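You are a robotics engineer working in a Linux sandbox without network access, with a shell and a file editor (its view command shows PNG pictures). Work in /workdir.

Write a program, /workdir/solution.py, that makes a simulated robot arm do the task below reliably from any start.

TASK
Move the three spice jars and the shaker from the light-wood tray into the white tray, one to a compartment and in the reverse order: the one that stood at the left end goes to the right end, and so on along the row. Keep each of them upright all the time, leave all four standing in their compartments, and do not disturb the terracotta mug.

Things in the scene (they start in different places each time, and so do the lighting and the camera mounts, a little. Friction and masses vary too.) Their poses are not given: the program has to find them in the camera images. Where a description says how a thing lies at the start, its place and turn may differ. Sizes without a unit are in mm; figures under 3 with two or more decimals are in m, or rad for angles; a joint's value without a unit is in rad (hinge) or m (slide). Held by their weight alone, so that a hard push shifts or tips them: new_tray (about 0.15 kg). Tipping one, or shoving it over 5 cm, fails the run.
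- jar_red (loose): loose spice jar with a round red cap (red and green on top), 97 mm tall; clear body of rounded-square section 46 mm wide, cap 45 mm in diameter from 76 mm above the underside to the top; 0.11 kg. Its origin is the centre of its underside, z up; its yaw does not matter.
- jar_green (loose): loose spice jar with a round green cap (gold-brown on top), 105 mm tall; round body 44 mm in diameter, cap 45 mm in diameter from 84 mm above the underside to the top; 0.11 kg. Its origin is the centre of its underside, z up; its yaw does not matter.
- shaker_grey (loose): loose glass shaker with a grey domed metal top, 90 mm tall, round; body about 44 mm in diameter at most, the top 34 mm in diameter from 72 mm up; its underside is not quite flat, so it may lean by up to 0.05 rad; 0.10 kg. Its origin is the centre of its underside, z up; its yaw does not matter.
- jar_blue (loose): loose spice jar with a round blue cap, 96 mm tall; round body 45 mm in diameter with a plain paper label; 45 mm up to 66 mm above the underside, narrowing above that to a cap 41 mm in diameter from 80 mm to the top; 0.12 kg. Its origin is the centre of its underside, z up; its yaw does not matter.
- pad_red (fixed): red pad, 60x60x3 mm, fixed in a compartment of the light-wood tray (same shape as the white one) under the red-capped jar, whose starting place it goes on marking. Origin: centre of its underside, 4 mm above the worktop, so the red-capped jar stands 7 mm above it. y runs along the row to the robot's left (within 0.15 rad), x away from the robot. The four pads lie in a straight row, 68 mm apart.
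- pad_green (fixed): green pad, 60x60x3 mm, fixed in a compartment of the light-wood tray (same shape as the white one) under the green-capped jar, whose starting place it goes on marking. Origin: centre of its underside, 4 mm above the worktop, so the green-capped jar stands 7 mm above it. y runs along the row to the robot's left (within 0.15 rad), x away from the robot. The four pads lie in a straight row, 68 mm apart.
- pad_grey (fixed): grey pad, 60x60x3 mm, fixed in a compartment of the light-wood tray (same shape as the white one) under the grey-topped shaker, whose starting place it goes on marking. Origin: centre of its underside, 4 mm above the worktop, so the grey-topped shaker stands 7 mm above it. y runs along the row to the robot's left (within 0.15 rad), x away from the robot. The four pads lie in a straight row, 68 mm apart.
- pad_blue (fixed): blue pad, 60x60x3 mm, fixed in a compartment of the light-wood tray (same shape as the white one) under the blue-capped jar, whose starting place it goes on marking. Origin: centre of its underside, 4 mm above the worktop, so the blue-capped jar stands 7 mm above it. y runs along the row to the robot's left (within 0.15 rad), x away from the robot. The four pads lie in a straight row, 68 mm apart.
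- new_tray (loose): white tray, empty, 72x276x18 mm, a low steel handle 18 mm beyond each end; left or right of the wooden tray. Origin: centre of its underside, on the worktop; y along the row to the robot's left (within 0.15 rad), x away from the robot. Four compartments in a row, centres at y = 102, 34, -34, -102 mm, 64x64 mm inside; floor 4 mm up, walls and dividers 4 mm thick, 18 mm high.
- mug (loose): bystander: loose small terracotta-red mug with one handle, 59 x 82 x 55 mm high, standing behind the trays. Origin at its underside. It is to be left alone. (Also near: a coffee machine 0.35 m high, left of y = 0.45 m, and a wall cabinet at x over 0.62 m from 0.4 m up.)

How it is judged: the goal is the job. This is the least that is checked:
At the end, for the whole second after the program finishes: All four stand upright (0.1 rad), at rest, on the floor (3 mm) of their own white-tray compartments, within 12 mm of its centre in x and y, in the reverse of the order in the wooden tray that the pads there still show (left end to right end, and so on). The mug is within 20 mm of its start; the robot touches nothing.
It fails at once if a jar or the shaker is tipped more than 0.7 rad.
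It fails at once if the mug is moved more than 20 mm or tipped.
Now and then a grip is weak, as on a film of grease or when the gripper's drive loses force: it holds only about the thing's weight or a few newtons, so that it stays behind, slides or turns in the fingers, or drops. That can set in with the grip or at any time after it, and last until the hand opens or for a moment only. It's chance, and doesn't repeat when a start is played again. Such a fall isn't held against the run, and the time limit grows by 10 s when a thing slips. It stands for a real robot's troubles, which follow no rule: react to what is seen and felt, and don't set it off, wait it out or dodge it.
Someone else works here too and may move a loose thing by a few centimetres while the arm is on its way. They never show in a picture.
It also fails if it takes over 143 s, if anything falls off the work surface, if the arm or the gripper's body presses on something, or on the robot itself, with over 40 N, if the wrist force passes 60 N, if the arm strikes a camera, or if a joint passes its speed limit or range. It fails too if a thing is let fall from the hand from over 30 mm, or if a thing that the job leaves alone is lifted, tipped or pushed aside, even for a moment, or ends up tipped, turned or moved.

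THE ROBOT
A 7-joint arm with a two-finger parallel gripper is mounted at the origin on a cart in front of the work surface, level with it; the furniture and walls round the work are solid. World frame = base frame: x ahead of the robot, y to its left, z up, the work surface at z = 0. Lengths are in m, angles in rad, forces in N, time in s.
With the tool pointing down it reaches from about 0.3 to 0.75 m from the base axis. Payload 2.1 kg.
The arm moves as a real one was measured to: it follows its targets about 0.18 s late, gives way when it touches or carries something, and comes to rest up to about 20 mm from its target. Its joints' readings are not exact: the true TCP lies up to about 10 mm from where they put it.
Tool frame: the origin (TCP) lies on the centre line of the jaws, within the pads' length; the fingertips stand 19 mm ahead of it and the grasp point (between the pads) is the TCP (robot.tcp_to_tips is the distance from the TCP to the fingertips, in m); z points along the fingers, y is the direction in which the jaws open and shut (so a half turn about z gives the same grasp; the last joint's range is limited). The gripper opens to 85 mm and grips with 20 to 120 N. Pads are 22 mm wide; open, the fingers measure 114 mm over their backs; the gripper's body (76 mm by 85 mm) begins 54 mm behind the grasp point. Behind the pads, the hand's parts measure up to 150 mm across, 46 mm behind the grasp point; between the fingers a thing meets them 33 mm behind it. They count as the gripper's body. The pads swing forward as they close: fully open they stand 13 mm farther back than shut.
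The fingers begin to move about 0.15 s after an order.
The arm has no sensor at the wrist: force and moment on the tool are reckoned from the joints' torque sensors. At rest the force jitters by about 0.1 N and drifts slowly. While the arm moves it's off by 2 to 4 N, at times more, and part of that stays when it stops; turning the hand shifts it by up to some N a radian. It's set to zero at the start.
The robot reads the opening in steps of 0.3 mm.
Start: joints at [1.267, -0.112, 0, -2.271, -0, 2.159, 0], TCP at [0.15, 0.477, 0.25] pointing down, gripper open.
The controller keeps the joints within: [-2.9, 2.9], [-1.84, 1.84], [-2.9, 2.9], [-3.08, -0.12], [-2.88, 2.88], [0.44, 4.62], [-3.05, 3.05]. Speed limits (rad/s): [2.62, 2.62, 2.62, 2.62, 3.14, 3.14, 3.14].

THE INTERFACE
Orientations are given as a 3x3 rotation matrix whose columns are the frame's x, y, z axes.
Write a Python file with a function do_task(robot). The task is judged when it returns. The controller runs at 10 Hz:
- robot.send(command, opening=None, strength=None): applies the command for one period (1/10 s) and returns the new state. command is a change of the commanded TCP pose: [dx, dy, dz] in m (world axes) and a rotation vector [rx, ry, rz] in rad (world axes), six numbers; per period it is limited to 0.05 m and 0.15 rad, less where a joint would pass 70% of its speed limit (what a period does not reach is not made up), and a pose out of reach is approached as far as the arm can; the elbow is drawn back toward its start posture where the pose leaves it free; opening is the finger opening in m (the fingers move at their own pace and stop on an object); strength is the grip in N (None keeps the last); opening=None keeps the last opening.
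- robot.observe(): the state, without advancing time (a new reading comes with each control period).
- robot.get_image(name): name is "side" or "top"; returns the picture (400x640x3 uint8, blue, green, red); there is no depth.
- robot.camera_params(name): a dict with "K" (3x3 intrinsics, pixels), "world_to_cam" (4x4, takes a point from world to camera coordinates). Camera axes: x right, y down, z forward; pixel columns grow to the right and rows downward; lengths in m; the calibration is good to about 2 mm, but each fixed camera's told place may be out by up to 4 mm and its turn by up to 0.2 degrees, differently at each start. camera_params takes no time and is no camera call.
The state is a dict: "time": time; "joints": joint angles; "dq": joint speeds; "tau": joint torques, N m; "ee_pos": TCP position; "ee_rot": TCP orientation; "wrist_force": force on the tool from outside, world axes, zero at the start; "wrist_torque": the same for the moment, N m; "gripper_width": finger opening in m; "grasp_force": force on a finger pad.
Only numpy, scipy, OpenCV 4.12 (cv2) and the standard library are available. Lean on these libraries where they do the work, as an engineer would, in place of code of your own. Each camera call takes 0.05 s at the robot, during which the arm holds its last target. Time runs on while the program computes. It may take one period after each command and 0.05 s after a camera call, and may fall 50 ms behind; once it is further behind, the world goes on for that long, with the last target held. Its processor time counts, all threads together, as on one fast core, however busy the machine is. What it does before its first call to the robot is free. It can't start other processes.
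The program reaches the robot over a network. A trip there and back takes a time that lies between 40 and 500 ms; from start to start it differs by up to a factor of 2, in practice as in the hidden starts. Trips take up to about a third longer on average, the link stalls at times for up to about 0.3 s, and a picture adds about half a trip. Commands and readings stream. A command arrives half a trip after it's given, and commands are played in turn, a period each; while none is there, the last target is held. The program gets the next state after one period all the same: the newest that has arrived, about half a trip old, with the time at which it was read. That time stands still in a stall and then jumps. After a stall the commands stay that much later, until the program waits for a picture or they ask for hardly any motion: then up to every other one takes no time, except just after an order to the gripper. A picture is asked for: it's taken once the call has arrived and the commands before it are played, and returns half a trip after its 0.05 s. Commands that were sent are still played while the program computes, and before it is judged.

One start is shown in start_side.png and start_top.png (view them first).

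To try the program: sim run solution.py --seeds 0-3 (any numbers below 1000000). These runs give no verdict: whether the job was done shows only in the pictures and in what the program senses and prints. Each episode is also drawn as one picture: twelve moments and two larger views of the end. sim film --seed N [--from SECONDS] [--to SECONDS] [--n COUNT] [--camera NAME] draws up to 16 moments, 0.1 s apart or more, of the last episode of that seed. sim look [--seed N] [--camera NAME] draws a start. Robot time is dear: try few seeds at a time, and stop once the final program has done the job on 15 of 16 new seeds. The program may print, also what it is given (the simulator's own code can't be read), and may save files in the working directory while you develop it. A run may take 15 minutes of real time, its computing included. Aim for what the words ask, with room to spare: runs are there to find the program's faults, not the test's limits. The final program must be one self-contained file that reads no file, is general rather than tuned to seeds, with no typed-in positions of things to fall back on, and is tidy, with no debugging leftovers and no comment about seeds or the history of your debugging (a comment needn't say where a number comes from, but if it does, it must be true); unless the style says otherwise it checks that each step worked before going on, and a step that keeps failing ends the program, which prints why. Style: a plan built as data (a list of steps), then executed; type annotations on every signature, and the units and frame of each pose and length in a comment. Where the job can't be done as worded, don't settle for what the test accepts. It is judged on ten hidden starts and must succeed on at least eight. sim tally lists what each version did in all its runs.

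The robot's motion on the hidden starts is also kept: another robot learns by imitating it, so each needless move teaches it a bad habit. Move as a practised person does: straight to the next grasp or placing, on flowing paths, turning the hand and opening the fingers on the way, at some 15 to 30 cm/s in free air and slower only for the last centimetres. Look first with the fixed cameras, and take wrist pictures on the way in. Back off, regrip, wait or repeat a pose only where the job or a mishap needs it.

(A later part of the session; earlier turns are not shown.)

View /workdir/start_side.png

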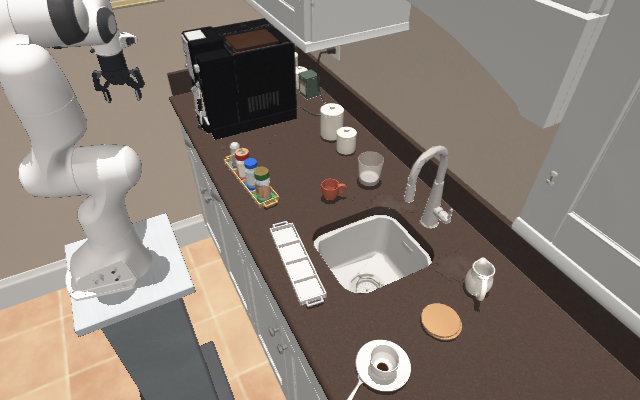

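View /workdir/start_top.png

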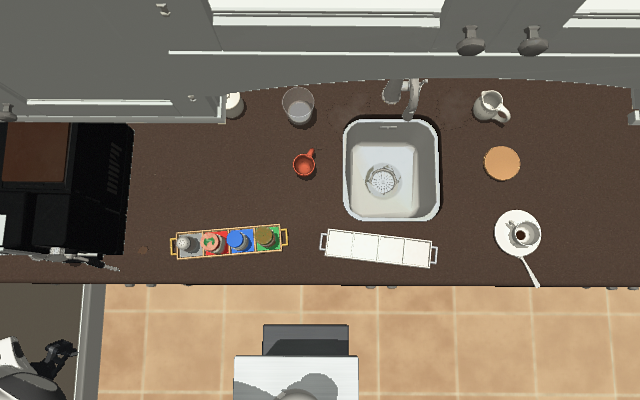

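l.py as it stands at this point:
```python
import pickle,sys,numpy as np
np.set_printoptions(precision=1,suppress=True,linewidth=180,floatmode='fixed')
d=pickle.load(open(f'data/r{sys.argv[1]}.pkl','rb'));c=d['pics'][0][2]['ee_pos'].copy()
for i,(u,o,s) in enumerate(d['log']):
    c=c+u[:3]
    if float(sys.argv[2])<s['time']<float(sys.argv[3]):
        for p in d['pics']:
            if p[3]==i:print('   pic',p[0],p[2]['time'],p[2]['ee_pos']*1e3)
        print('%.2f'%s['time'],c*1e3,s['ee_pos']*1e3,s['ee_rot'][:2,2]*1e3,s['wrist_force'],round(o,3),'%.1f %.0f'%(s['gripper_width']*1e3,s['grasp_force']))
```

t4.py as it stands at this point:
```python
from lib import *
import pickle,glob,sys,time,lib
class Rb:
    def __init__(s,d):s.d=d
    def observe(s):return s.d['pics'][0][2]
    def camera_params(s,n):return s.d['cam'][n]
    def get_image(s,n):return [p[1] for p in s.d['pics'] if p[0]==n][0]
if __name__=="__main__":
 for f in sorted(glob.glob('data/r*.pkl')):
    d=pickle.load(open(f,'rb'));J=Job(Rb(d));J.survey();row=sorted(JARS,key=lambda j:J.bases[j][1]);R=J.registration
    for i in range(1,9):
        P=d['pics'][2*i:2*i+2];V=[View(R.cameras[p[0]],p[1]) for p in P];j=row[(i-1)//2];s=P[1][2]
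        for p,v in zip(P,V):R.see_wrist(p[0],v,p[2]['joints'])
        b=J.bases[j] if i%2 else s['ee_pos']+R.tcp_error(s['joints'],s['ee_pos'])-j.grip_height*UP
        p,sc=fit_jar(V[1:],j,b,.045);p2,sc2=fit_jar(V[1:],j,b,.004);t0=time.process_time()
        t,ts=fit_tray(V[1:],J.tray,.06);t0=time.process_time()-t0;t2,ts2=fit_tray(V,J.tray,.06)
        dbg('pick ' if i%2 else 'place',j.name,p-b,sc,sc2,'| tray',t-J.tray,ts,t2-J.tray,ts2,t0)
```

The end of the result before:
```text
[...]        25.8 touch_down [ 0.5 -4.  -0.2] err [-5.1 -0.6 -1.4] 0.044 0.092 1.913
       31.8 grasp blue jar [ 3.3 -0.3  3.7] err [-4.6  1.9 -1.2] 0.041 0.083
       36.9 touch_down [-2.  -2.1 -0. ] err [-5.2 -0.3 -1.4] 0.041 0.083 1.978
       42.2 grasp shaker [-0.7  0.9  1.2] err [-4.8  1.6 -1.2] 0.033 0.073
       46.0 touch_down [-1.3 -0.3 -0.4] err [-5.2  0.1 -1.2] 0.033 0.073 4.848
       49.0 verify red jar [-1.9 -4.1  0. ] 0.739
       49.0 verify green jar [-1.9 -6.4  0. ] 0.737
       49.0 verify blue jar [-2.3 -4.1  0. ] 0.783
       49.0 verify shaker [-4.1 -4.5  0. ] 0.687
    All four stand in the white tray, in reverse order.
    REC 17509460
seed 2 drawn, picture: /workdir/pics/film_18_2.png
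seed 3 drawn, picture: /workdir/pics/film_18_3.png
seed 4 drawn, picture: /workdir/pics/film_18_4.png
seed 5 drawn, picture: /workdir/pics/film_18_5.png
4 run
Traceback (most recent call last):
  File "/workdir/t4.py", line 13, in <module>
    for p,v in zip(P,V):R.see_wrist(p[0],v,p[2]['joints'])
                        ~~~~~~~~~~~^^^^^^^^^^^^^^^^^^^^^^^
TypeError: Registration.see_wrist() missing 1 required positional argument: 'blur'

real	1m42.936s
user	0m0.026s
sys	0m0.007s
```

```bash
cd /workdir; python3 l.py 17533137 3.5 10.2; echo; python3 l.py 17502306 38.5 42.8; echo; python3 l.py 17509460 11.7 15;  cat > t7.py <<'E'
from t4 import *
for f in sorted(glob.glob('data/r*.pkl')):
    d=pickle.load(open(f,'rb'));J=Job(Rb(d));J.survey();R=J.registration;print(f)
    for n,im,s,i in d['pics'][2:]:
        o=[];v=View(R.cameras[n],im);J.arm.state=s
        for m in LANDMARKS:
            if m.camera==n:
                c,e,sc=fit_landmark(v,m,link_frames(s['joints']));o+=[v.camera.rotation[:2]@(e-c),round(sc,2)]
        dbg(n,s['ee_pos'],*o,'v',J.arm.velocity,'d',s['ee_pos']-d['log'][i-1][2]['ee_pos'])
E
python3 t7.py
```

```text
   pic side 3.7333 [431.1  66.7 140.7]
   pic top 3.9333 [432.0  66.0 141.5]
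4.04 [440.3  65.7 140.5] [432.1  65.9 141.5] [-8.4 -6.0] [-0.2 -0.4  1.3] 0.08 80.0 0
4.14 [443.5  64.8 133.9] [432.0  66.0 141.5] [-8.4 -6.0] [-0.1 -0.5  1.5] 0.08 80.0 0
4.24 [447.0  63.8 122.7] [432.0  66.2 141.6] [-8.6 -4.6] [-0.5 -0.2  1.8] 0.08 80.0 0
4.34 [447.8  63.5 113.6] [432.7  66.2 140.6] [-7.4 -1.1] [ 0.8 -0.1  1.8] 0.08 80.0 0
4.44 [447.8  63.4 107.2] [434.8  66.0 136.4] [-4.3  4.0] [0.4 0.8 2.4] 0.08 80.0 0
4.54 [447.7  63.2 101.1] [436.9  65.1 128.1] [-2.8  6.1] [-0.1 -0.4  2.6] 0.08 80.0 0
4.64 [448.0  63.1  98.6] [437.9  64.0 118.3] [-4.9  3.1] [ 0.7 -0.8  0.6] 0.08 80.0 0
4.73 [448.6  63.2  98.7] [438.3  63.6 110.1] [-7.3 -0.3] [1.2 0.1 0.7] 0.08 80.0 0
4.73 [448.9  63.2  98.6] [438.3  63.6 110.1] [-7.3 -0.3] [1.2 0.1 0.7] 0.0 80.0 0
4.93 [449.0  63.2  98.6] [438.7  63.4  98.8] [-11.4  -5.5] [-0.1 -0.5  0.4] 0.0 80.0 0
5.02 [449.2  63.2  98.6] [439.2  63.3  97.5] [-12.4  -6.8] [0.3 0.5 0.1] 0.0 80.0 0
5.14 [449.3  63.2  98.6] [440.4  63.3  97.9] [-10.9  -6.6] [ 0.2 -0.5  0.2] 0.0 76.6 0
5.21 [449.3  63.3  98.6] [440.9  63.3  98.2] [-10.0  -6.3] [-0.5 -0.6  0.7] 0.0 67.3 0
5.34 [449.2  63.3  98.6] [441.5  63.3  98.5] [-9.1 -5.8] [-0.7 -0.5  0.5] 0.0 48.0 0
5.44 [449.1  63.3  98.4] [443.4  63.8 100.0] [-5.1 -4.6] [-0.5  0.2 -0.2] 0.0 43.8 52
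5.51 [448.9  63.3 100.9] [443.2  63.7  99.7] [-5.8 -4.7] [-1.0 -0.3 -0.5] 0.0 43.8 52
5.64 [448.7  63.3 109.2] [442.9  63.7  99.0] [-7.2 -4.9] [-0.7  0.0  2.0] 0.0 43.8 52
5.73 [448.5  63.2 122.9] [443.0  63.7  99.0] [-7.2 -4.7] [-1.1 -0.4  2.4] 0.0 43.8 52
5.84 [448.6  61.1 138.2] [443.1  63.7  99.1] [-7.2 -4.4] [-1.0 -0.5  1.6] 0.0 43.8 52
5.93 [449.7  52.1 148.8] [443.4  63.7  99.3] [-6.5 -4.0] [-1.3 -0.3 -0.3] 0.0 43.8 52
6.03 [451.8  35.3 155.1] [445.1  64.3 101.5] [-4.8 -2.8] [-0.4 -0.1 -2.1] 0.0 44.5 26
6.14 [454.7  12.0 157.0] [446.7  65.1 109.7] [-7.9  0.9] [ 0.6 -0.5 -2.2] 0.0 44.9 2
6.22 [457.8 -14.7 157.0] [448.2  64.5 119.3] [-8.8  4.1] [ 0.9  0.2 -1.3] 0.0 44.9 3
6.34 [460.6 -39.4 156.8] [450.9  56.1 136.6] [-5.5  7.7] [-0.5  1.5 -0.9] 0.0 39.7 0
6.42 [462.5 -58.3 156.0] [453.0  43.9 145.6] [-0.7 10.0] [0.0 1.5 0.3] 0.0 26.6 0
6.54 [462.5 -58.3 156.0] [456.0  17.9 152.0] [ 4.9 12.6] [0.7 1.5 1.2] 0.08 7.9 0
6.64 [462.5 -58.3 156.0] [457.8  -9.3 153.5] [ 7.6 14.0] [0.6 1.5 0.0] 0.08 0.0 0
6.74 [462.5 -58.3 156.0] [458.1 -35.2 154.6] [10.4 14.8] [ 1.3 -0.1  0.3] 0.08 0.0 0
6.84 [462.5 -58.3 156.0] [457.9 -53.2 155.3] [12.0 14.4] [ 0.3 -1.8 -0.1] 0.08 3.4 0
6.94 [462.5 -58.3 156.0] [457.7 -58.7 155.4] [12.1 13.9] [-0.3  0.1 -0.4] 0.08 18.3 0
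7.04 [462.5 -58.3 156.0] [457.8 -57.2 155.0] [11.3 13.5] [-0.3 -0.2  0.2] 0.08 33.1 0
7.13 [462.5 -58.3 156.0] [458.0 -54.7 154.7] [10.4 12.7] [-0.2 -0.3  0.3] 0.08 46.9 0
7.23 [462.4 -58.6 156.0] [458.1 -53.2 154.4] [ 9.6 11.8] [-1.3 -0.7  0.4] 0.08 61.8 0
7.33 [462.4 -58.6 156.0] [458.1 -53.1 154.3] [ 9.3 11.0] [-1.3 -0.3  0.1] 0.08 75.6 0
7.44 [462.4 -58.6 156.0] [458.1 -53.7 154.4] [ 9.4 10.3] [-0.9  0.0  0.3] 0.08 80.0 0
7.51 [462.4 -58.6 156.0] [458.1 -54.0 154.4] [9.4 9.8] [-1.2  0.1 -0.2] 0.08 80.0 0
   pic side 7.8417 [458.0 -54.7 154.6]
7.92 [462.4 -58.9 158.8] [458.0 -54.8 154.6] [9.5 7.4] [-0.9 -0.1 -0.5] 0.08 80.0 0
8.03 [462.3 -59.2 167.2] [458.0 -54.7 154.6] [9.4 7.2] [-0.8 -0.2 -0.3] 0.08 80.0 0
8.16 [460.1 -56.0 175.0] [458.1 -54.8 154.8] [9.0 7.0] [-1.0 -0.1 -0.4] 0.08 80.0 0
8.22 [453.3 -45.6 179.3] [458.4 -55.0 155.6] [7.3 6.9] [-1.1 -0.5 -1.2] 0.08 80.0 0
8.33 [443.2 -29.9 181.3] [459.5 -55.1 158.6] [2.5 6.9] [ 0.2 -0.8 -1.6] 0.08 80.0 0
8.46 [429.9  -9.4 181.6] [459.6 -51.8 164.2] [-2.1  8.1] [ 2.0 -2.0 -1.6] 0.08 80.0 0
8.54 [415.3  12.9 181.6] [457.9 -45.3 168.7] [-5.0  9.5] [ 0.3 -2.5 -1.4] 0.08 80.0 0
8.64 [400.3  35.4 182.3] [453.2 -32.1 173.4] [-6.9 10.3] [ 1.7 -2.8  0.3] 0.08 80.0 0
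8.76 [385.1  57.8 182.7] [441.6  -9.8 175.6] [-9.0  9.1] [ 0.7 -2.4 -0.8] 0.08 80.0 0
8.84 [369.7  80.1 183.1] [430.2   9.4 176.0] [-10.7   6.2] [ 1.3 -0.5  0.4] 0.08 80.0 0
8.96 [354.4 102.5 183.4] [412.2  37.5 176.4] [-12.0   1.1] [ 0.1 -0.2 -0.8] 0.08 80.0 0
9.06 [339.1 124.8 183.6] [396.4  60.7 177.1] [-11.9  -0.0] [ 1.1 -0.3  0.1] 0.08 80.0 0
9.16 [324.9 145.6 183.9] [380.6  83.1 177.9] [-11.9   0.8] [ 0.8 -2.0 -0.2] 0.08 80.0 0
9.26 [313.8 161.8 184.0] [364.6 105.4 178.6] [-11.8   1.9] [ 0.9 -1.3 -1.1] 0.08 80.0 0
9.36 [305.7 173.3 184.1] [348.8 127.8 179.3] [-11.3   2.3] [ 0.7 -0.1  0.7] 0.08 80.0 0
9.46 [300.8 180.2 184.2] [333.9 148.3 179.8] [-9.8  1.6] [ 0.6 -0.8  0.7] 0.08 80.0 0
9.53 [299.0 182.3 184.2] [324.3 161.1 180.2] [-8.1  0.7] [-1.0 -1.3  0.3] 0.08 80.0 0
9.62 [299.0 182.3 184.2] [315.8 171.9 180.5] [-6.2 -0.4] [-0.2  0.2  0.6] 0.08 80.0 0
9.75 [299.0 182.3 184.2] [307.6 181.6 180.6] [-3.7 -1.7] [ 0.1 -0.1  0.3] 0.08 80.0 0
9.86 [299.0 182.3 184.2] [305.3 183.6 180.6] [-3.1 -2.1] [ 0.4 -0.4 -0.5] 0.08 80.0 0

38.59 [ 427.1 -339.5  223.2] [ 433.5 -193.1  222.3] [-7.4 22.1] [ 1.2  1.3 -0.9] 0.0 42.1 51
38.65 [ 426.5 -355.1  213.6] [ 430.9 -208.5  223.5] [-4.0 19.9] [ 1.3  0.1 -1.9] 0.0 42.1 51
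38.77 [ 426.7 -364.2  197.9] [ 426.1 -242.8  225.0] [-0.7 11.0] [ 0.7  1.4 -2.1] 0.0 42.1 51
38.83 [ 427.6 -367.1  175.6] [ 424.1 -259.0  225.2] [-0.5  6.3] [ 1.2  0.9 -1.2] 0.0 42.1 51
38.99 [ 428.8 -367.2  155.2] [ 420.4 -301.4  224.6] [3.4 0.5] [ 1.6  0.4 -1.6] 0.0 42.1 51
39.09 [ 429.9 -367.4  140.7] [ 418.6 -325.4  222.0] [ 4.3 -0.5] [2.1 0.8 0.6] 0.0 42.1 51
39.18 [ 430.9 -367.5  132.1] [ 416.8 -341.9  216.1] [-0.3  2.8] [ 0.8 -0.2  0.2] 0.0 42.1 51
39.27 [ 431.9 -367.6  129.3] [ 415.7 -352.1  206.8] [-5.8  6.8] [ 1.5 -0.3  0.2] 0.0 42.1 51
39.38 [ 431.9 -367.6  129.3] [ 416.7 -359.7  188.0] [-8.9  7.4] [ 0.9 -0.9  0.9] 0.0 42.1 51
39.48 [ 431.9 -367.6  129.3] [ 419.9 -362.1  165.4] [-14.6   6.6] [ 2.0 -0.7 -1.4] 0.0 42.1 51
39.58 [ 431.9 -367.6  129.3] [ 422.7 -362.1  147.1] [-20.7   5.9] [ 3.2 -0.1 -0.9] 0.0 42.1 51
   pic side 40.0667 [ 426.4 -362.0  121.7]
40.19 [ 432.1 -369.0  127.0] [ 426.7 -362.5  121.9] [-23.6  11.0] [ 0.8  0.9 -0.7] 0.0 42.1 51
40.33 [ 432.6 -373.0  120.3] [ 426.9 -362.3  121.9] [-23.3  11.3] [ 1.0  0.4 -0.8] 0.0 42.1 51
40.41 [ 433.0 -376.2  110.6] [ 427.0 -362.1  121.9] [-23.3  11.4] [ 0.7  0.4 -0.8] 0.0 42.1 51
40.53 [ 433.0 -376.7  105.1] [ 427.1 -362.0  121.8] [-23.1  11.8] [ 0.8 -0.2 -0.8] 0.0 42.1 51
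40.62 [ 432.8 -376.9  101.4] [ 427.2 -362.1  121.7] [-21.9  12.8] [ 1.1  0.4 -0.5] 0.0 42.1 51
40.72 [ 432.7 -376.9   97.6] [ 427.1 -363.3  120.8] [-19.1  12.7] [ 1.4 -0.0 -0.0] 0.0 42.1 51
40.83 [ 432.7 -376.7   94.0] [ 426.1 -366.4  115.7] [-16.9  10.8] [ 2.0 -0.5 -0.3] 0.0 42.1 51
40.91 [ 433.0 -376.6   92.1] [ 425.3 -368.0  110.4] [-17.7  10.1] [ 2.4  0.5 -1.0] 0.0 42.1 51
41.02 [ 433.0 -376.6   91.1] [ 424.5 -369.1  102.6] [-20.0  10.3] [ 1.1  0.2 -0.4] 0.0 42.1 51
41.11 [ 433.0 -376.6   90.1] [ 424.5 -369.0   97.3] [-21.1  11.0] [ 0.7 -0.2 -1.1] 0.0 42.1 51
41.22 [ 433.0 -376.6   89.1] [ 425.1 -368.6   92.8] [-20.9  11.9] [ 1.0 -0.2 -1.0] 0.0 42.1 51
41.33 [ 433.0 -376.6   88.1] [ 425.7 -368.0   89.9] [-19.9  13.3] [ 1.5  0.2 -1.2] 0.0 42.1 51
41.42 [ 433.0 -376.6   87.1] [ 426.0 -367.7   88.7] [-18.6  14.6] [ 1.2 -0.6 -1.3] 0.0 42.1 51
41.53 [ 433.0 -376.6   86.1] [ 426.3 -367.6   88.1] [-16.8  16.1] [ 1.9 -0.4 -0.9] 0.0 42.1 51
41.62 [ 433.0 -376.6   93.6] [ 426.6 -367.5   87.7] [-15.2  17.3] [ 2.0 -1.0 -0.7] 0.08 42.1 51
41.73 [ 433.0 -376.6   93.6] [ 426.8 -367.4   87.0] [-13.5  18.6] [ 1.8 -1.0 -0.5] 0.08 42.1 51
41.82 [ 433.0 -376.6   93.6] [ 427.1 -367.3   86.6] [-12.2  19.6] [ 2.1 -0.4  0.6] 0.08 42.1 51
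41.92 [ 433.0 -376.6   93.6] [ 427.6 -367.5   86.7] [-10.0  20.4] [ 1.2 -0.8 -0.0] 0.08 42.1 51
42.03 [ 433.0 -376.6   93.6] [ 428.7 -368.3   87.6] [-7.4 19.8] [0.1 0.1 0.5] 0.08 53.8 0
42.12 [ 432.9 -376.9   96.3] [ 429.9 -369.1   88.6] [-5.0 18.4] [0.0 0.7 0.8] 0.08 66.2 0
42.22 [ 432.7 -377.1  104.7] [ 430.7 -369.7   89.2] [-3.5 17.6] [0.9 0.6 0.9] 0.08 79.3 0
42.33 [ 432.5 -377.2  118.8] [ 430.8 -369.9   89.4] [-3.1 17.6] [1.1 0.6 0.8] 0.08 80.0 0
42.42 [ 432.2 -377.3  138.5] [ 430.8 -370.0   89.3] [-3.1 17.9] [0.8 0.6 0.8] 0.08 80.0 0
42.52 [ 429.7 -378.9  160.3] [ 431.1 -370.7   89.8] [-2.4 16.7] [1.5 1.2 0.3] 0.08 80.0 0
42.62 [ 421.9 -383.7  175.6] [ 432.5 -372.5   92.7] [ 0.8 12.8] [ 1.2 -0.3 -1.0] 0.08 80.0 0
42.73 [ 408.5 -391.9  185.0] [ 433.5 -373.7  100.6] [ 1.8 11.8] [ 2.4  0.2 -2.3] 0.08 80.0 0

11.75 [529.0 325.8 136.1] [516.2 326.5 175.6] [-17.5  16.0] [-1.5 -1.1 -1.0] 0.0 45.9 49
11.85 [529.0 325.8 136.1] [519.4 326.3 154.8] [-22.5  16.4] [ 0.6 -0.4 -1.2] 0.0 45.9 49
11.94 [529.0 325.8 136.1] [521.3 325.5 139.8] [-26.6  16.6] [ 1.2 -0.2 -1.9] 0.0 45.9 49
   pic side 12.3833 [523.6 325.4 127.9]
   pic top 12.6833 [523.9 325.2 127.9]
12.90 [529.3 327.3 134.0] [524.0 325.0 127.9] [-22.0   7.1] [-0.7 -1.2 -0.5] 0.0 45.9 49
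12.95 [530.1 331.6 127.9] [524.0 325.0 127.9] [-22.0   7.2] [-0.6 -1.2 -0.6] 0.0 45.9 49
13.12 [530.8 335.0 119.0] [524.0 325.0 127.9] [-22.0   7.1] [-0.6 -1.4 -0.7] 0.0 45.9 49
13.22 [530.9 335.6 114.1] [524.1 325.0 127.7] [-21.1   6.2] [-0.3 -1.7 -0.6] 0.0 45.9 49
13.32 [530.9 335.7 110.5] [524.1 325.9 127.4] [-18.6   4.9] [ 0.8 -1.8 -0.5] 0.0 45.9 49
13.38 [530.9 335.6 106.8] [523.8 327.4 126.0] [-16.5   4.6] [ 0.3 -2.0 -0.6] 0.0 45.9 49
13.48 [531.1 335.4 103.2] [523.1 330.3 121.1] [-14.8   4.6] [ 0.5 -1.4 -0.9] 0.0 45.9 49
13.62 [531.6 335.3 101.4] [522.3 332.4 112.3] [-15.5   3.5] [ 1.0 -1.3  0.2] 0.0 45.9 49
13.71 [531.6 335.3 100.4] [522.4 332.4 107.1] [-15.9   2.3] [ 0.1 -0.3 -1.0] 0.0 45.9 49
13.82 [531.6 335.3  99.4] [523.1 331.7 102.5] [-15.4   0.9] [ 1.2 -0.2 -0.9] 0.0 45.9 49
13.92 [531.6 335.3  98.4] [523.7 331.0  99.5] [-14.5  -0.6] [ 0.4 -0.8  0.2] 0.0 45.9 49
14.02 [531.6 335.3  97.4] [524.2 330.5  97.8] [-13.6  -2.2] [ 0.5 -0.7  1.0] 0.0 45.9 49
14.11 [531.6 335.3  96.4] [524.5 330.3  97.1] [-12.5  -3.6] [-0.1 -0.8  0.5] 0.0 45.9 49
14.18 [531.6 335.3 103.3] [524.6 330.2  96.7] [-11.6  -4.7] [ 0.0 -0.5  0.3] 0.08 45.9 49
14.31 [531.6 335.3 103.3] [524.7 330.4  96.1] [-10.8  -5.3] [ 0.6 -0.5 -0.3] 0.08 45.9 49
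14.42 [531.6 335.3 103.3] [524.7 330.5  95.3] [-10.4  -5.5] [ 0.1 -0.8 -0.3] 0.08 45.9 49
14.50 [531.6 335.3 103.3] [524.7 330.6  94.9] [-10.5  -5.7] [-0.3 -1.1 -0.7] 0.08 45.9 49
14.60 [531.6 335.3 103.3] [525.9 331.5  96.1] [-8.2 -3.8] [-0.4 -0.4 -0.7] 0.08 59.0 0
14.72 [531.6 335.7 106.1] [527.9 332.9  98.1] [-4.2 -1.0] [-0.8 -1.9  0.0] 0.08 75.6 0
14.79 [531.4 335.8 114.9] [528.5 333.4  98.7] [-2.9 -0.3] [-0.9 -2.0  0.5] 0.08 80.0 0
14.89 [531.2 335.9 129.6] [528.7 333.5  98.8] [-2.5 -0.3] [-0.9 -1.5  1.1] 0.08 80.0 0
data/r17502306.pkl
side [465.9  69.1 131.9] [-4.1  2.6] 0.46 [-4.5  1.9] 0.46 v [11.  -2.9  7.7] d [ 1.5  2.2 -4.9]
top [467.2  68.3 132.8] [1.1 5.3] 0.51 v [-0.7  3.9  0.2] d [ 2.8  1.4 -4. ]
side [ 443.  -160.9  136.5] [-3.4  1.9] 0.57 [-3.   0.7] 0.44 v [-0.2  0.3 -0.8] d [-0.7  3.7 -6.9]
top [ 442.8 -161.4  136.5] [-1.5  4.9] 0.5 v [-1.1 -2.3 -0.3] d [-0.8  3.2 -6.9]
side [476.7 127.4 142.4] [-3.4  2.2] 0.43 [-4.5  2.2] 0.48 v [9.  1.3 5.6] d [ 2.2 -2.1 -7.6]
side [ 435.7 -230.5  134. ] [-2.6  1.9] 0.61 [-3.  0.] 0.46 v [-1.9 -3.3  0.3] d [ 0.2 -0.5 -6.4]
side [482.9 196.  127.2] [-2.6  3.8] 0.41 [-4.5  3.8] 0.47 v [8.3 8.4 8.5] d [ 4.1 -1.9 -9.3]
side [ 431.7 -295.8  116.7] [-2.6  1.9] 0.6 [-3. -0.] 0.46 v [ 1.9 -5.3  2.3] d [ 0.7 -0.7 -6.1]
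side [497.1 255.  132. ] [-1.9  3. ] 0.36 [-4.5  3. ] 0.45 v [8.7 9.4 6.9] d [ 3.3 -2.5 -5.9]
side [ 426.4 -362.   121.7] [-2.6  2.3] 0.61 [-4.5  0. ] 0.36 v [ 3.8 -6.8  3.4] d [  3.8   0.1 -25.4]
top [ 308.4 -453.4  181.7] [-3.4  3.4] 0.48 v [8.2 5.9 1.1] d [-3.9  1.1 -0. ]
data/r17507828.pkl
side [ 419.  -354.7  119.6] [-2.3 -2.3] 0.6 [-2.6 -4.1] 0.41 v [  1.5 -14.2  -9.3] d [ 1.6 -2.4 -6.4]
top [ 420.  -355.5  120.7] [-5.2  0.8] 0.5 v [4.7 3.4 5.9] d [ 2.5 -3.3 -5.3]
side [462.3 262.4 112.5] [-0.7  1.9] 0.37 [-2.6  2.6] 0.5 v [2.9 4.5 2.4] d [ 0.6  1.4 -2.8]
top [462.6 262.4 112.6] [1.9 3. ] 0.44 v [ 3.4 -3.   1.4] d [ 0.9  1.4 -2.7]
side [ 423.8 -292.8  142.9] [-1.5 -0.8] 0.61 [-1.5 -1.5] 0.52 v [ 5.7 -5.4  5.7] d [  5.1   2.2 -15.4]
side [442.9 217.9 134.6] [-2.3  0.8] 0.36 [-1.9  1.1] 0.51 v [-3.1  6.5 -1. ] d [-0.4  1.2 -2.9]
side [ 425.2 -224.8  134.7] [-2.3 -0.4] 0.61 [-2.2 -1.1] 0.51 v [ 7.6 -7.3  7.9] d [ 2.9  1.3 -7.2]
side [433.1 150.7 124.9] [-1.5  0.8] 0.45 [-2.3  0.8] 0.53 v [-1.3  4.7 -0.1] d [-0.1  0.6 -6.4]
side [ 418.4 -153.2  137.9] [-2.6 -0.7] 0.58 [-1.9 -1.5] 0.51 v [-0.9 -2.7  1. ] d [  1.4   0.3 -18.2]
side [426.8  81.4 137.4] [-3.  -0.4] 0.46 [-2.6 -0.7] 0.54 v [ 1.1 -0.9  0.7] d [-0.5 -1.3 -4. ]
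top [308.   15.  179.5] [-0.7  1.9] 0.49 v [-0.3  0.1 -0.5] d [-4.  -0.2  0.3]
data/r17509460.pkl
side [ 441.4 -320.2  127.2] [-4.1 -1.9] 0.6 [-3.8 -2.6] 0.45 v [  3.9 -14.1  -0.6] d [  3.   -0.4 -15.2]
top [ 442.7 -320.7  127.3] [-3.8  4.9] 0.4 v [ 1.7  3.  -1.7] d [  4.3  -0.9 -15.1]
side [523.6 325.4 127.9] [-1.5  2.3] 0.28 [-4.1  3.4] 0.39 v [1.8 3.5 1.3] d [  2.3  -0.1 -11.9]
top [523.9 325.2 127.9] [3.  4.9] 0.32 v [ 1.  -1.1 -0.1] d [  2.6  -0.3 -11.9]
side [ 447.7 -260.7  144.8] [-3.4  0.7] 0.61 [-3.4 -0.4] 0.44 v [ 2.3 -8.9  4.1] d [  5.5   1.8 -12. ]
side [513.  260.1 132.4] [-2.6  1.9] 0.35 [-4.1  3. ] 0.41 v [1.8 5.5 1.6] d [  2.6  -0.5 -16.7]
side [ 446.2 -187.5  136.7] [-3.4  0.4] 0.57 [ 0.4 -1.5] 0.27 v [ 0.1 -4.4  0.3] d [  2.5   2.2 -20.8]
side [500.3 193.7 124.1] [-3.4  2.2] 0.41 [-4.9  3. ] 0.42 v [4.8 6.8 4.4] d [  2.4  -0.6 -14.8]
side [ 448.4 -125.6  132.3] [-3.7  0.4] 0.57 [-1.5 -0.7] 0.28 v [ 0.7 -3.3  1.5] d [ -1.7   2.6 -19.4]
side [489.4 127.9 117.7] [-4.9  1.5] 0.46 [-5.3  1.1] 0.44 v [5.8 2.2 5. ] d [ 1.8 -2.9 -9.6]
top [311.1  57.5 180.8] [0.4 3.7] 0.48 v [-0.7  0.2 -0.1] d [-11.3  -2.4   0.9]
data/r17533137.pkl
side [431.1  66.7 140.7] [-2.3  0.4] 0.43 [-2.2 -0.8] 0.55 v [ 9.2 -1.8  7.7] d [ 1.1  1.5 -2.5]
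top [432.   66.  141.5] [-3.   1.5] 0.49 v [ 1.1 -2.3 -0. ] d [ 2.   0.8 -1.7]
side [458.  -54.7 154.6] [-1.9 -0. ] 0.52 [-1.9 -1.5] 0.51 v [ 0.2 -0.6  0.1] d [-0.  -0.7  0.2]
top [304.9 183.5 180.3] [-1.1  1.5] 0.48 v [-0.   0.9  0.5] d [-0.4 -0.1 -0.3]
side [443.8  64.8 136.5] [-2.2  0.8] 0.42 [-2.6 -0.4] 0.54 v [8.8 4.7 7. ] d [ 0.7  0.3 -3.1]
top [444.8  65.4 137.4] [-2.3  1.5] 0.48 v [1.6 2.2 1.4] d [ 1.7  0.8 -2.2]
side [470.9 -84.2 135.6] [-1.9  0.4] 0.52 [-1.9 -1.1] 0.51 v [ 6.2 -1.6  6.1] d [ 1.   1.8 -3.4]
top [471.7 -84.7 136.2] [-3.8  1.1] 0.47 v [-0.7 -1.9 -1.1] d [ 1.8  1.3 -2.8]
side [451.3 122.2 136.6] [-3.  -0.4] 0.39 [-2.6 -1.1] 0.54 v [-0.3 -0.8 -0.1] d [ -1.6  -2.6 -11.5]
side [ 464.9 -153.8  119. ] [-2.2 -1.1] 0.53 [-1.5 -2.2] 0.52 v [-0.7 -2.5 -0.1] d [ 0.  -0.6 -1.5]
side [449.3 192.8 136.1] [-0.8  0.7] 0.33 [-3.   0.8] 0.53 v [7.7 8.4 6.9] d [  3.7  -1.8 -13.8]
side [ 453.8 -218.9  130.5] [-1.5 -1.1] 0.56 [-1.5 -2.2] 0.53 v [-2.5 -3.5 -1.5] d [  1.5   0.5 -19.9]
side [461.3 258.7 126.2] [-0.8  0.7] 0.33 [-2.6  1.1] 0.52 v [7.7 9.6 8.7] d [  4.6  -1.9 -11.6]
side [ 448.8 -284.7  115. ] [-1.9 -1.1] 0.57 [-1.1 -2.6] 0.53 v [ 1.7 -5.3  1.7] d [  1.6   0.5 -13.5]
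top [ 303.1 -368.5  180.9] [-3.7  0. ] 0.48 v [ 3.5  4.9 -0.9] d [ 0.1  1.7 -0.1]
```

```bash
cd /workdir; cat > t8.py <<'E'
from t4 import *
np.set_printoptions(precision=1,suppress=True,linewidth=180)
E=[];RES=[]
for f in sorted(glob.glob('data/r*.pkl')):
    d=pickle.load(open(f,'rb'));J=Job(Rb(d));J.survey();R=J.registration;L=d['log'];pics=d['pics'][2:];held=None
    if pics[-1][0]!='top':continue
    end=View(R.cameras['top'],pics[-1][1])
    for i,(u,o,s) in enumerate(L):
        first=True
        for n,im,ps,k in pics:
            if k==i:
                J.arm.state=ps;R.see_wrist(n,View(R.cameras[n],im),ps['joints'],.1*np.linalg.norm(J.arm.velocity)+.001*first);first=False
        if held is None and s['grasp_force']>25:
            p=s['ee_pos']+R.tcp_error(s['joints'],s['ee_pos']);j=min(JARS,key=lambda j:np.linalg.norm(J.bases[j]-p))
            off=s['ee_rot'].T@(J.bases[j]-p);gx=off[1];off[1]=0;held=j
        elif held and s['grasp_force']<1 and (o>0 or s['gripper_width']<.02):
            if o>0 and s['gripper_width']>.03:
                s=L[i-1][2];p=s['ee_pos']+R.tcp_error(s['joints'],s['ee_pos'])+s['ee_rot']@off
                q,sc=fit_jar([end],j,np.r_[p[:2],.004],.015);E.append(np.r_[(q-p)*1e3,np.sign(p[1])])
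                if len(sys.argv)>1:dbg(f,j.name,p,q-p,gx*1e3,sc)
            held=None
    for n,im,ps,k in pics:
        for mi,m in enumerate(LANDMARKS):
            if m.camera==n:
                v=View(R.cameras[n],im);F=link_frames(ps['joints']);c,e,sc=fit_landmark(v,m,F);M=R._apparent(n,c);M[:,12:]=point_jacobian(F,m.link,c)
                if sc>.3:RES.append(np.r_[mi,np.sign(ps['ee_pos'][1]-L[k-14][2]['ee_pos'][1]),c[1],v.camera.rotation[:2]@(e-c-M@R.mean)*1e3,v.camera.rotation[:2]@(e-c)*1e3])
E=np.array(E);RES=np.array(RES)
for s in(-1,1):print(s,(E[:,3]==s).sum(),E[E[:,3]==s].mean(0),E[E[:,3]==s].std(0))
for m in range(3):
    r=RES[RES[:,0]==m];A=np.c_[r[:,0]*0+1,r[:,1:3]];x=np.linalg.lstsq(A,r[:,3:])[0];print(m,'const,dir,y\n',x,(r[:,3:]-A@x).std(0))
E
python3 t8.py v
```

```text
data/r17502306.pkl red jar [ 441.6 -166.7    3.4] [-1.5  1.9  0.6] -1.506 0.675
data/r17502306.pkl green jar [ 435.  -233.9    4.2] [ 0.4  3.4 -0.2] -0.126 0.741
data/r17502306.pkl shaker [ 427.5 -299.8    4.3] [ 0.   7.5 -0.3] -2.812 0.672
data/r17502306.pkl blue jar [ 422.8 -364.     4.2] [ 3.4  4.5 -0.2] -2.1 0.781
data/r17507828.pkl shaker [453.  289.4   3.1] [-3.  -3.4  0.9] 0.205 0.526
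data/r17507828.pkl green jar [442.6 222.3   3.8] [-3.4 -3.8  0.2] -0.578 0.786
data/r17507828.pkl blue jar [433.6 155.1   3.4] [-1.5 -2.3  0.6] -0.618 0.782
data/r17507828.pkl red jar [429.2  92.4   3.5] [-1.9 -1.5  0.5] -0.629 0.73
data/r17509460.pkl red jar [518.5 330.    3.7] [-1.9  0.4  0.3] -1.641 0.739
data/r17509460.pkl green jar [511.4 262.5   3.6] [-3.7 -1.5  0.4] -1.253 0.737
data/r17509460.pkl blue jar [499.6 197.6   3.9] [-1.5 -1.9  0.1] -2.713 0.783
data/r17509460.pkl shaker [491.1 131.5   3.7] [-4.5 -3.4  0.3] 1.703 0.687
data/r17533137.pkl green jar [474.1 -88.4   4.1] [ 2.2  3.4 -0.1] -9.574 0.685
data/r17533137.pkl blue jar [ 466.9 -153.5    3.6] [0.  2.3 0.4] 1.518 0.761
data/r17533137.pkl red jar [ 455.6 -220.4    4.1] [ 2.6  4.1 -0.1] -1.285 0.711
data/r17533137.pkl shaker [ 449.8 -286.     4.7] [-1.1  1.9 -0.7] -0.595 0.669
-1 8 [ 0.7  3.6 -0.1 -1. ] [1.7 1.7 0.4 0. ]
1 8 [-2.7 -2.2  0.4  1. ] [1.1 1.3 0.2 0. ]
0 const,dir,y
 [[ 0.4  0.3 -1.   2.8]
 [ 0.3  0.   0.4 -0.1]
 [ 7.5 -0.1  7.   1.5]] [0.7 0.4 1.3 1.7]
1 const,dir,y
 [[ 0.4  0.7 -2.5  0.8]
 [ 0.1 -0.6 -0.  -0.1]
 [ 2.   4.4  1.   3.8]] [0.7 0.7 1.  1.2]
2 const,dir,y
 [[ 0.1  0.  -3.1  0.3]
 [-0.2 -0.3 -0.5  0.3]
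 [ 0.9  6.2  0.1  5.9]] [0.5 0.7 1.  1.2]
```

```bash
cd /workdir; cat > t9.py <<'E'
from t4 import *
from scipy.optimize import minimize
np.set_printoptions(precision=1,suppress=True,linewidth=180)
qb=np.array([0,0,0,-2.3,0,2.3,-1.57]);tb=np.array([0,-28,0,22,0,2,0])
RUN=[]
for f in sorted(glob.glob('data/r*.pkl')):
    d=pickle.load(open(f,'rb'));J=Job(Rb(d));J.survey();R=J.registration;L=d['log'];pics=d['pics'][2:];held=None
    if pics[-1][0]!='top':continue
    end=View(R.cameras['top'],pics[-1][1]);z=np.zeros(7);qp=L[0][2]['joints'];H=[];Y=[];N=[];MI=[];T=[];t0=0
    B=lambda s:np.c_[np.eye(7),np.diag(s['joints']-qb),np.diag(z),np.diag(s['tau'])/10]
    def TE(s):
        M=np.zeros((3,40));M[:,12:]=point_jacobian(link_frames(s['joints']),6,s['ee_pos'])@B(s);M[:2,:12]=R._apparent_level('top',np.r_[s['ee_pos'][:2],.05])[:,:12];return M
    for i,(u,o,s) in enumerate(L):
        for n,im,ps,k in pics:
            if k==i:
                z=np.clip(z+(ps['joints']-qp)/.004,-1,1);qp=ps['joints']
                for mi,m in enumerate(LANDMARKS):
                    if m.camera==n:
                        v=View(R.cameras[n],im);F=link_frames(ps['joints']);c,e,sc=fit_landmark(v,m,F);P=v.camera.rotation[:2];r=(c-v.camera.position);r/=np.linalg.norm(r);P=P-np.outer(P@r,r)
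                        if sc>.33:H+=list(P@np.c_[R._apparent(n,c)[:,:12],point_jacobian(F,m.link,c)@B(ps)]);Y+=list(P@(e-c));MI+=[2*mi,2*mi+1]
        if s['time']>=max([p[2]['time'] for p in pics if p[3]<=i]+[0]):z=np.clip(z+(s['joints']-qp)/.004,-1,1);qp=s['joints']
        if held is None and s['grasp_force']>25:
            j=min(JARS,key=lambda j:np.linalg.norm(J.bases[j]-s['ee_pos']));held=j;g=(s,TE(s),len(Y))
        elif held and s['grasp_force']<1 and (o>0 or s['gripper_width']<.02):
            if o>0 and s['gripper_width']>.03:
                s=L[i-1][2];q,sc=fit_jar([end],j,np.r_[s['ee_pos'][:2],.004],.02)
                if sc>.5:T.append((g,(s,TE(s),len(Y)),J.bases[j],q))
            held=None
    RUN.append((np.array(H),np.array(Y),R.covariance[:12,:12],T))
def ev(sig,mean=np.zeros(40),noise=.001):
    ll=0;E=[];X=[];AA=0;bb=0
    for H,Y,C,T in RUN:
        P=np.diag(np.r_[np.zeros(12),np.square(sig)]);P[:12,:12]=C
        est=lambda n:mean+P@H[:n].T@np.linalg.solve(H[:n]@P@H[:n].T+noise**2*np.eye(n),Y[:n]-H[:n]@mean)
        S=H@P@H.T+noise**2*np.eye(len(Y));r=Y-H@mean;ll+=r@np.linalg.solve(S,r)+np.linalg.slogdet(S*1e6)[1];X.append(est(len(Y)))
        for (s,M,n),(s2,M2,n2),b,q in T:
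            off=s['ee_rot'].T@(b-s['ee_pos']-M@est(n));gx=off[1];off[1]=0;p=s2['ee_pos']+M2@est(n2)+s2['ee_rot']@off
            E.append([gx,(q-p)[0],(q-p)[1],(q-p)[1]*np.sign(p[1])])
    return round(ll),np.median(E,0)*1e3,np.sqrt(np.mean(np.square(E),0))*1e3,np.array(X)[:,12:]*1e3
o=np.ones(7);e1=np.eye(7)[0]
if __name__=="__main__":
 for nm,sig in dict(base=(.003*o,0*o,0*o,0*o),gain1=(.003*o,.008*e1,0*o,0*o),gain=(.003*o,.005*o,0*o,0*o),play=(.003*o,0*o,.0015*o,0*o),flex=(.003*o,0*o,0*o,.002*o),all=(.003*o,.005*o,.001*o,.002*o)).items():
    r=ev(np.concatenate(sig),noise=.0007);print(nm,*r[:3])
    if nm in('all','gain1'):print(r[3])
E
python3 t9.py
```

```text
base 138 [-1.1 -1.3  1.4 -2.2] [2.8 2.3 3.2 3.2]
gain1 145 [-1.1 -1.3  1.1 -2.2] [2.8 2.3 3.2 3.2]
[[ 0.7  0.1  2.  -3.5  3.6  0.4  0.  -0.7  0.   0.   0.   0.   0.   0.   0.   0.   0.   0.   0.   0.   0.   0.   0.   0.   0.   0.   0.   0. ]
 [ 3.5  1.2 -1.4 -1.8  1.8  1.   0.  -1.8  0.   0.   0.   0.   0.   0.   0.   0.   0.   0.   0.   0.   0.   0.   0.   0.   0.   0.   0.   0. ]
 [ 3.2  2.  -1.9 -2.2  1.9  0.7  0.  -2.2  0.   0.   0.   0.   0.   0.   0.   0.   0.   0.   0.   0.   0.   0.   0.   0.   0.   0.   0.   0. ]
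 [ 2.8 -0.2  2.3 -2.3  2.   1.6  0.  -0.7  0.   0.   0.   0.   0.   0.   0.   0.   0.   0.   0.   0.   0.   0.   0.   0.   0.   0.   0.   0. ]]
gain 126 [-0.9 -1.3  0.7 -2. ] [2.8 2.1 2.9 2.9]
play 134 [-1.  -1.3  1.2 -1.4] [2.8 2.2 2.9 2.9]
flex 131 [-1.  -1.4  1.3 -2.5] [2.9 2.3 3.3 3.3]
all 132 [-0.8 -1.4  0.8 -1.9] [2.8 2.2 2.9 2.9]
[[ 0.7 -1.2  1.8 -1.5  3.8  0.2  0.  -2.8  3.  -2.8 -1.4 -0.1  0.6 -0.  -0.2 -0.1  0.2 -0.5  0.   0.  -0.  -0.2  0.  -0.6 -1.1  0.1  0.  -0. ]
 [ 2.3 -1.9 -0.9  0.4  2.3  0.8  0.  -1.5 -1.1 -6.8 -2.8  0.7 -0.1 -0.  -0.6  0.3  0.2 -0.4 -0.4  0.1 -0.  -0.  -1.  -1.6 -0.  -0.   0.1 -0. ]
 [ 2.  -1.7 -1.3  0.   2.5  0.8  0.  -1.2 -3.6 -4.2 -0.5  1.1  0.1  0.  -0.3 -0.2 -0.  -0.1  0.1  0.1  0.  -0.2 -1.4 -1.6 -0.3  0.1 -0.   0. ]
 [ 2.7 -0.2  2.4 -0.6  2.2  1.5  0.  -2.2  1.3 -3.6 -1.2  0.3  0.7  0.   0.   0.1  0.1 -0.6 -0.2 -0.1 -0.  -0.1  0.1 -0.3 -0.7 -0.   0.2 -0. ]]
```

```bash
cd /workdir; cat > a6.py <<'E'
import pickle,glob,numpy as np
np.set_printoptions(precision=1,suppress=True,linewidth=180)
O={}
for f in sorted(glob.glob('data/r*.pkl')):
    d=pickle.load(open(f,'rb'));L=d['log'];C=d['pics'][0][2]['ee_pos']+np.cumsum([l[0][:3] for l in L],0)
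    for n,im,s,k in d['pics'][2:]:
        if n!='side' or k>len(L)-25:continue
        sg=np.sign(s['ee_pos'][1]-L[k-14][2]['ee_pos'][1]);r=s['ee_pos']*[1,1,0];r/=np.linalg.norm(r);B=np.array([r,np.cross([0,0,1],r)*sg,[0,0,1]])
        m=next((i for i in range(k,len(L)) if L[i][1]!=L[k][1]),9999)
        if m-k>30:continue
        m2=m+(3 if L[k][1] else 2)
        O.setdefault((L[k][1]>0,sg),[]).append(np.r_[B@(C[k-1]-L[k+1][2]['ee_pos']),B@(C[m-1]-L[m2][2]['ee_pos']),(B@L[m2][2]['ee_rot'][:,2])[:2],(m-k)/1e3]*1e3)
for k,v in sorted(O.items()):print('pick' if k[0] else 'place',k[1],len(v),'\n',np.mean(v,0),'\n',np.std(v,0))
E
python3 a6.py
```

```text
place -1.0 8 
 [  6.4   0.9   5.6   7.7   1.5  -2.3 -18.9   2.2  14.4] 
 [1.4 0.9 2.4 2.2 0.7 2.1 2.3 4.5 1.9]
place 1.0 8 
 [  5.5  -5.6   5.6   7.7  -4.8  -2.  -12.2  15.1  14.5] 
 [1.  3.2 2.5 1.2 3.8 1.7 2.2 8.5 2.3]
pick -1.0 11 
 [  8.7   2.5   2.7  10.4   2.8   1.7 -18.6   1.7   9.6] 
 [3.4 1.9 1.9 3.1 1.6 1.5 5.4 7.2 2.1]
pick 1.0 6 
 [  5.6  -2.4   1.8   7.1  -2.5   1.4 -10.7  20.4   8.7] 
 [1.5 1.  0.8 2.1 0.1 0.3 2.2 1.4 1.1]
```

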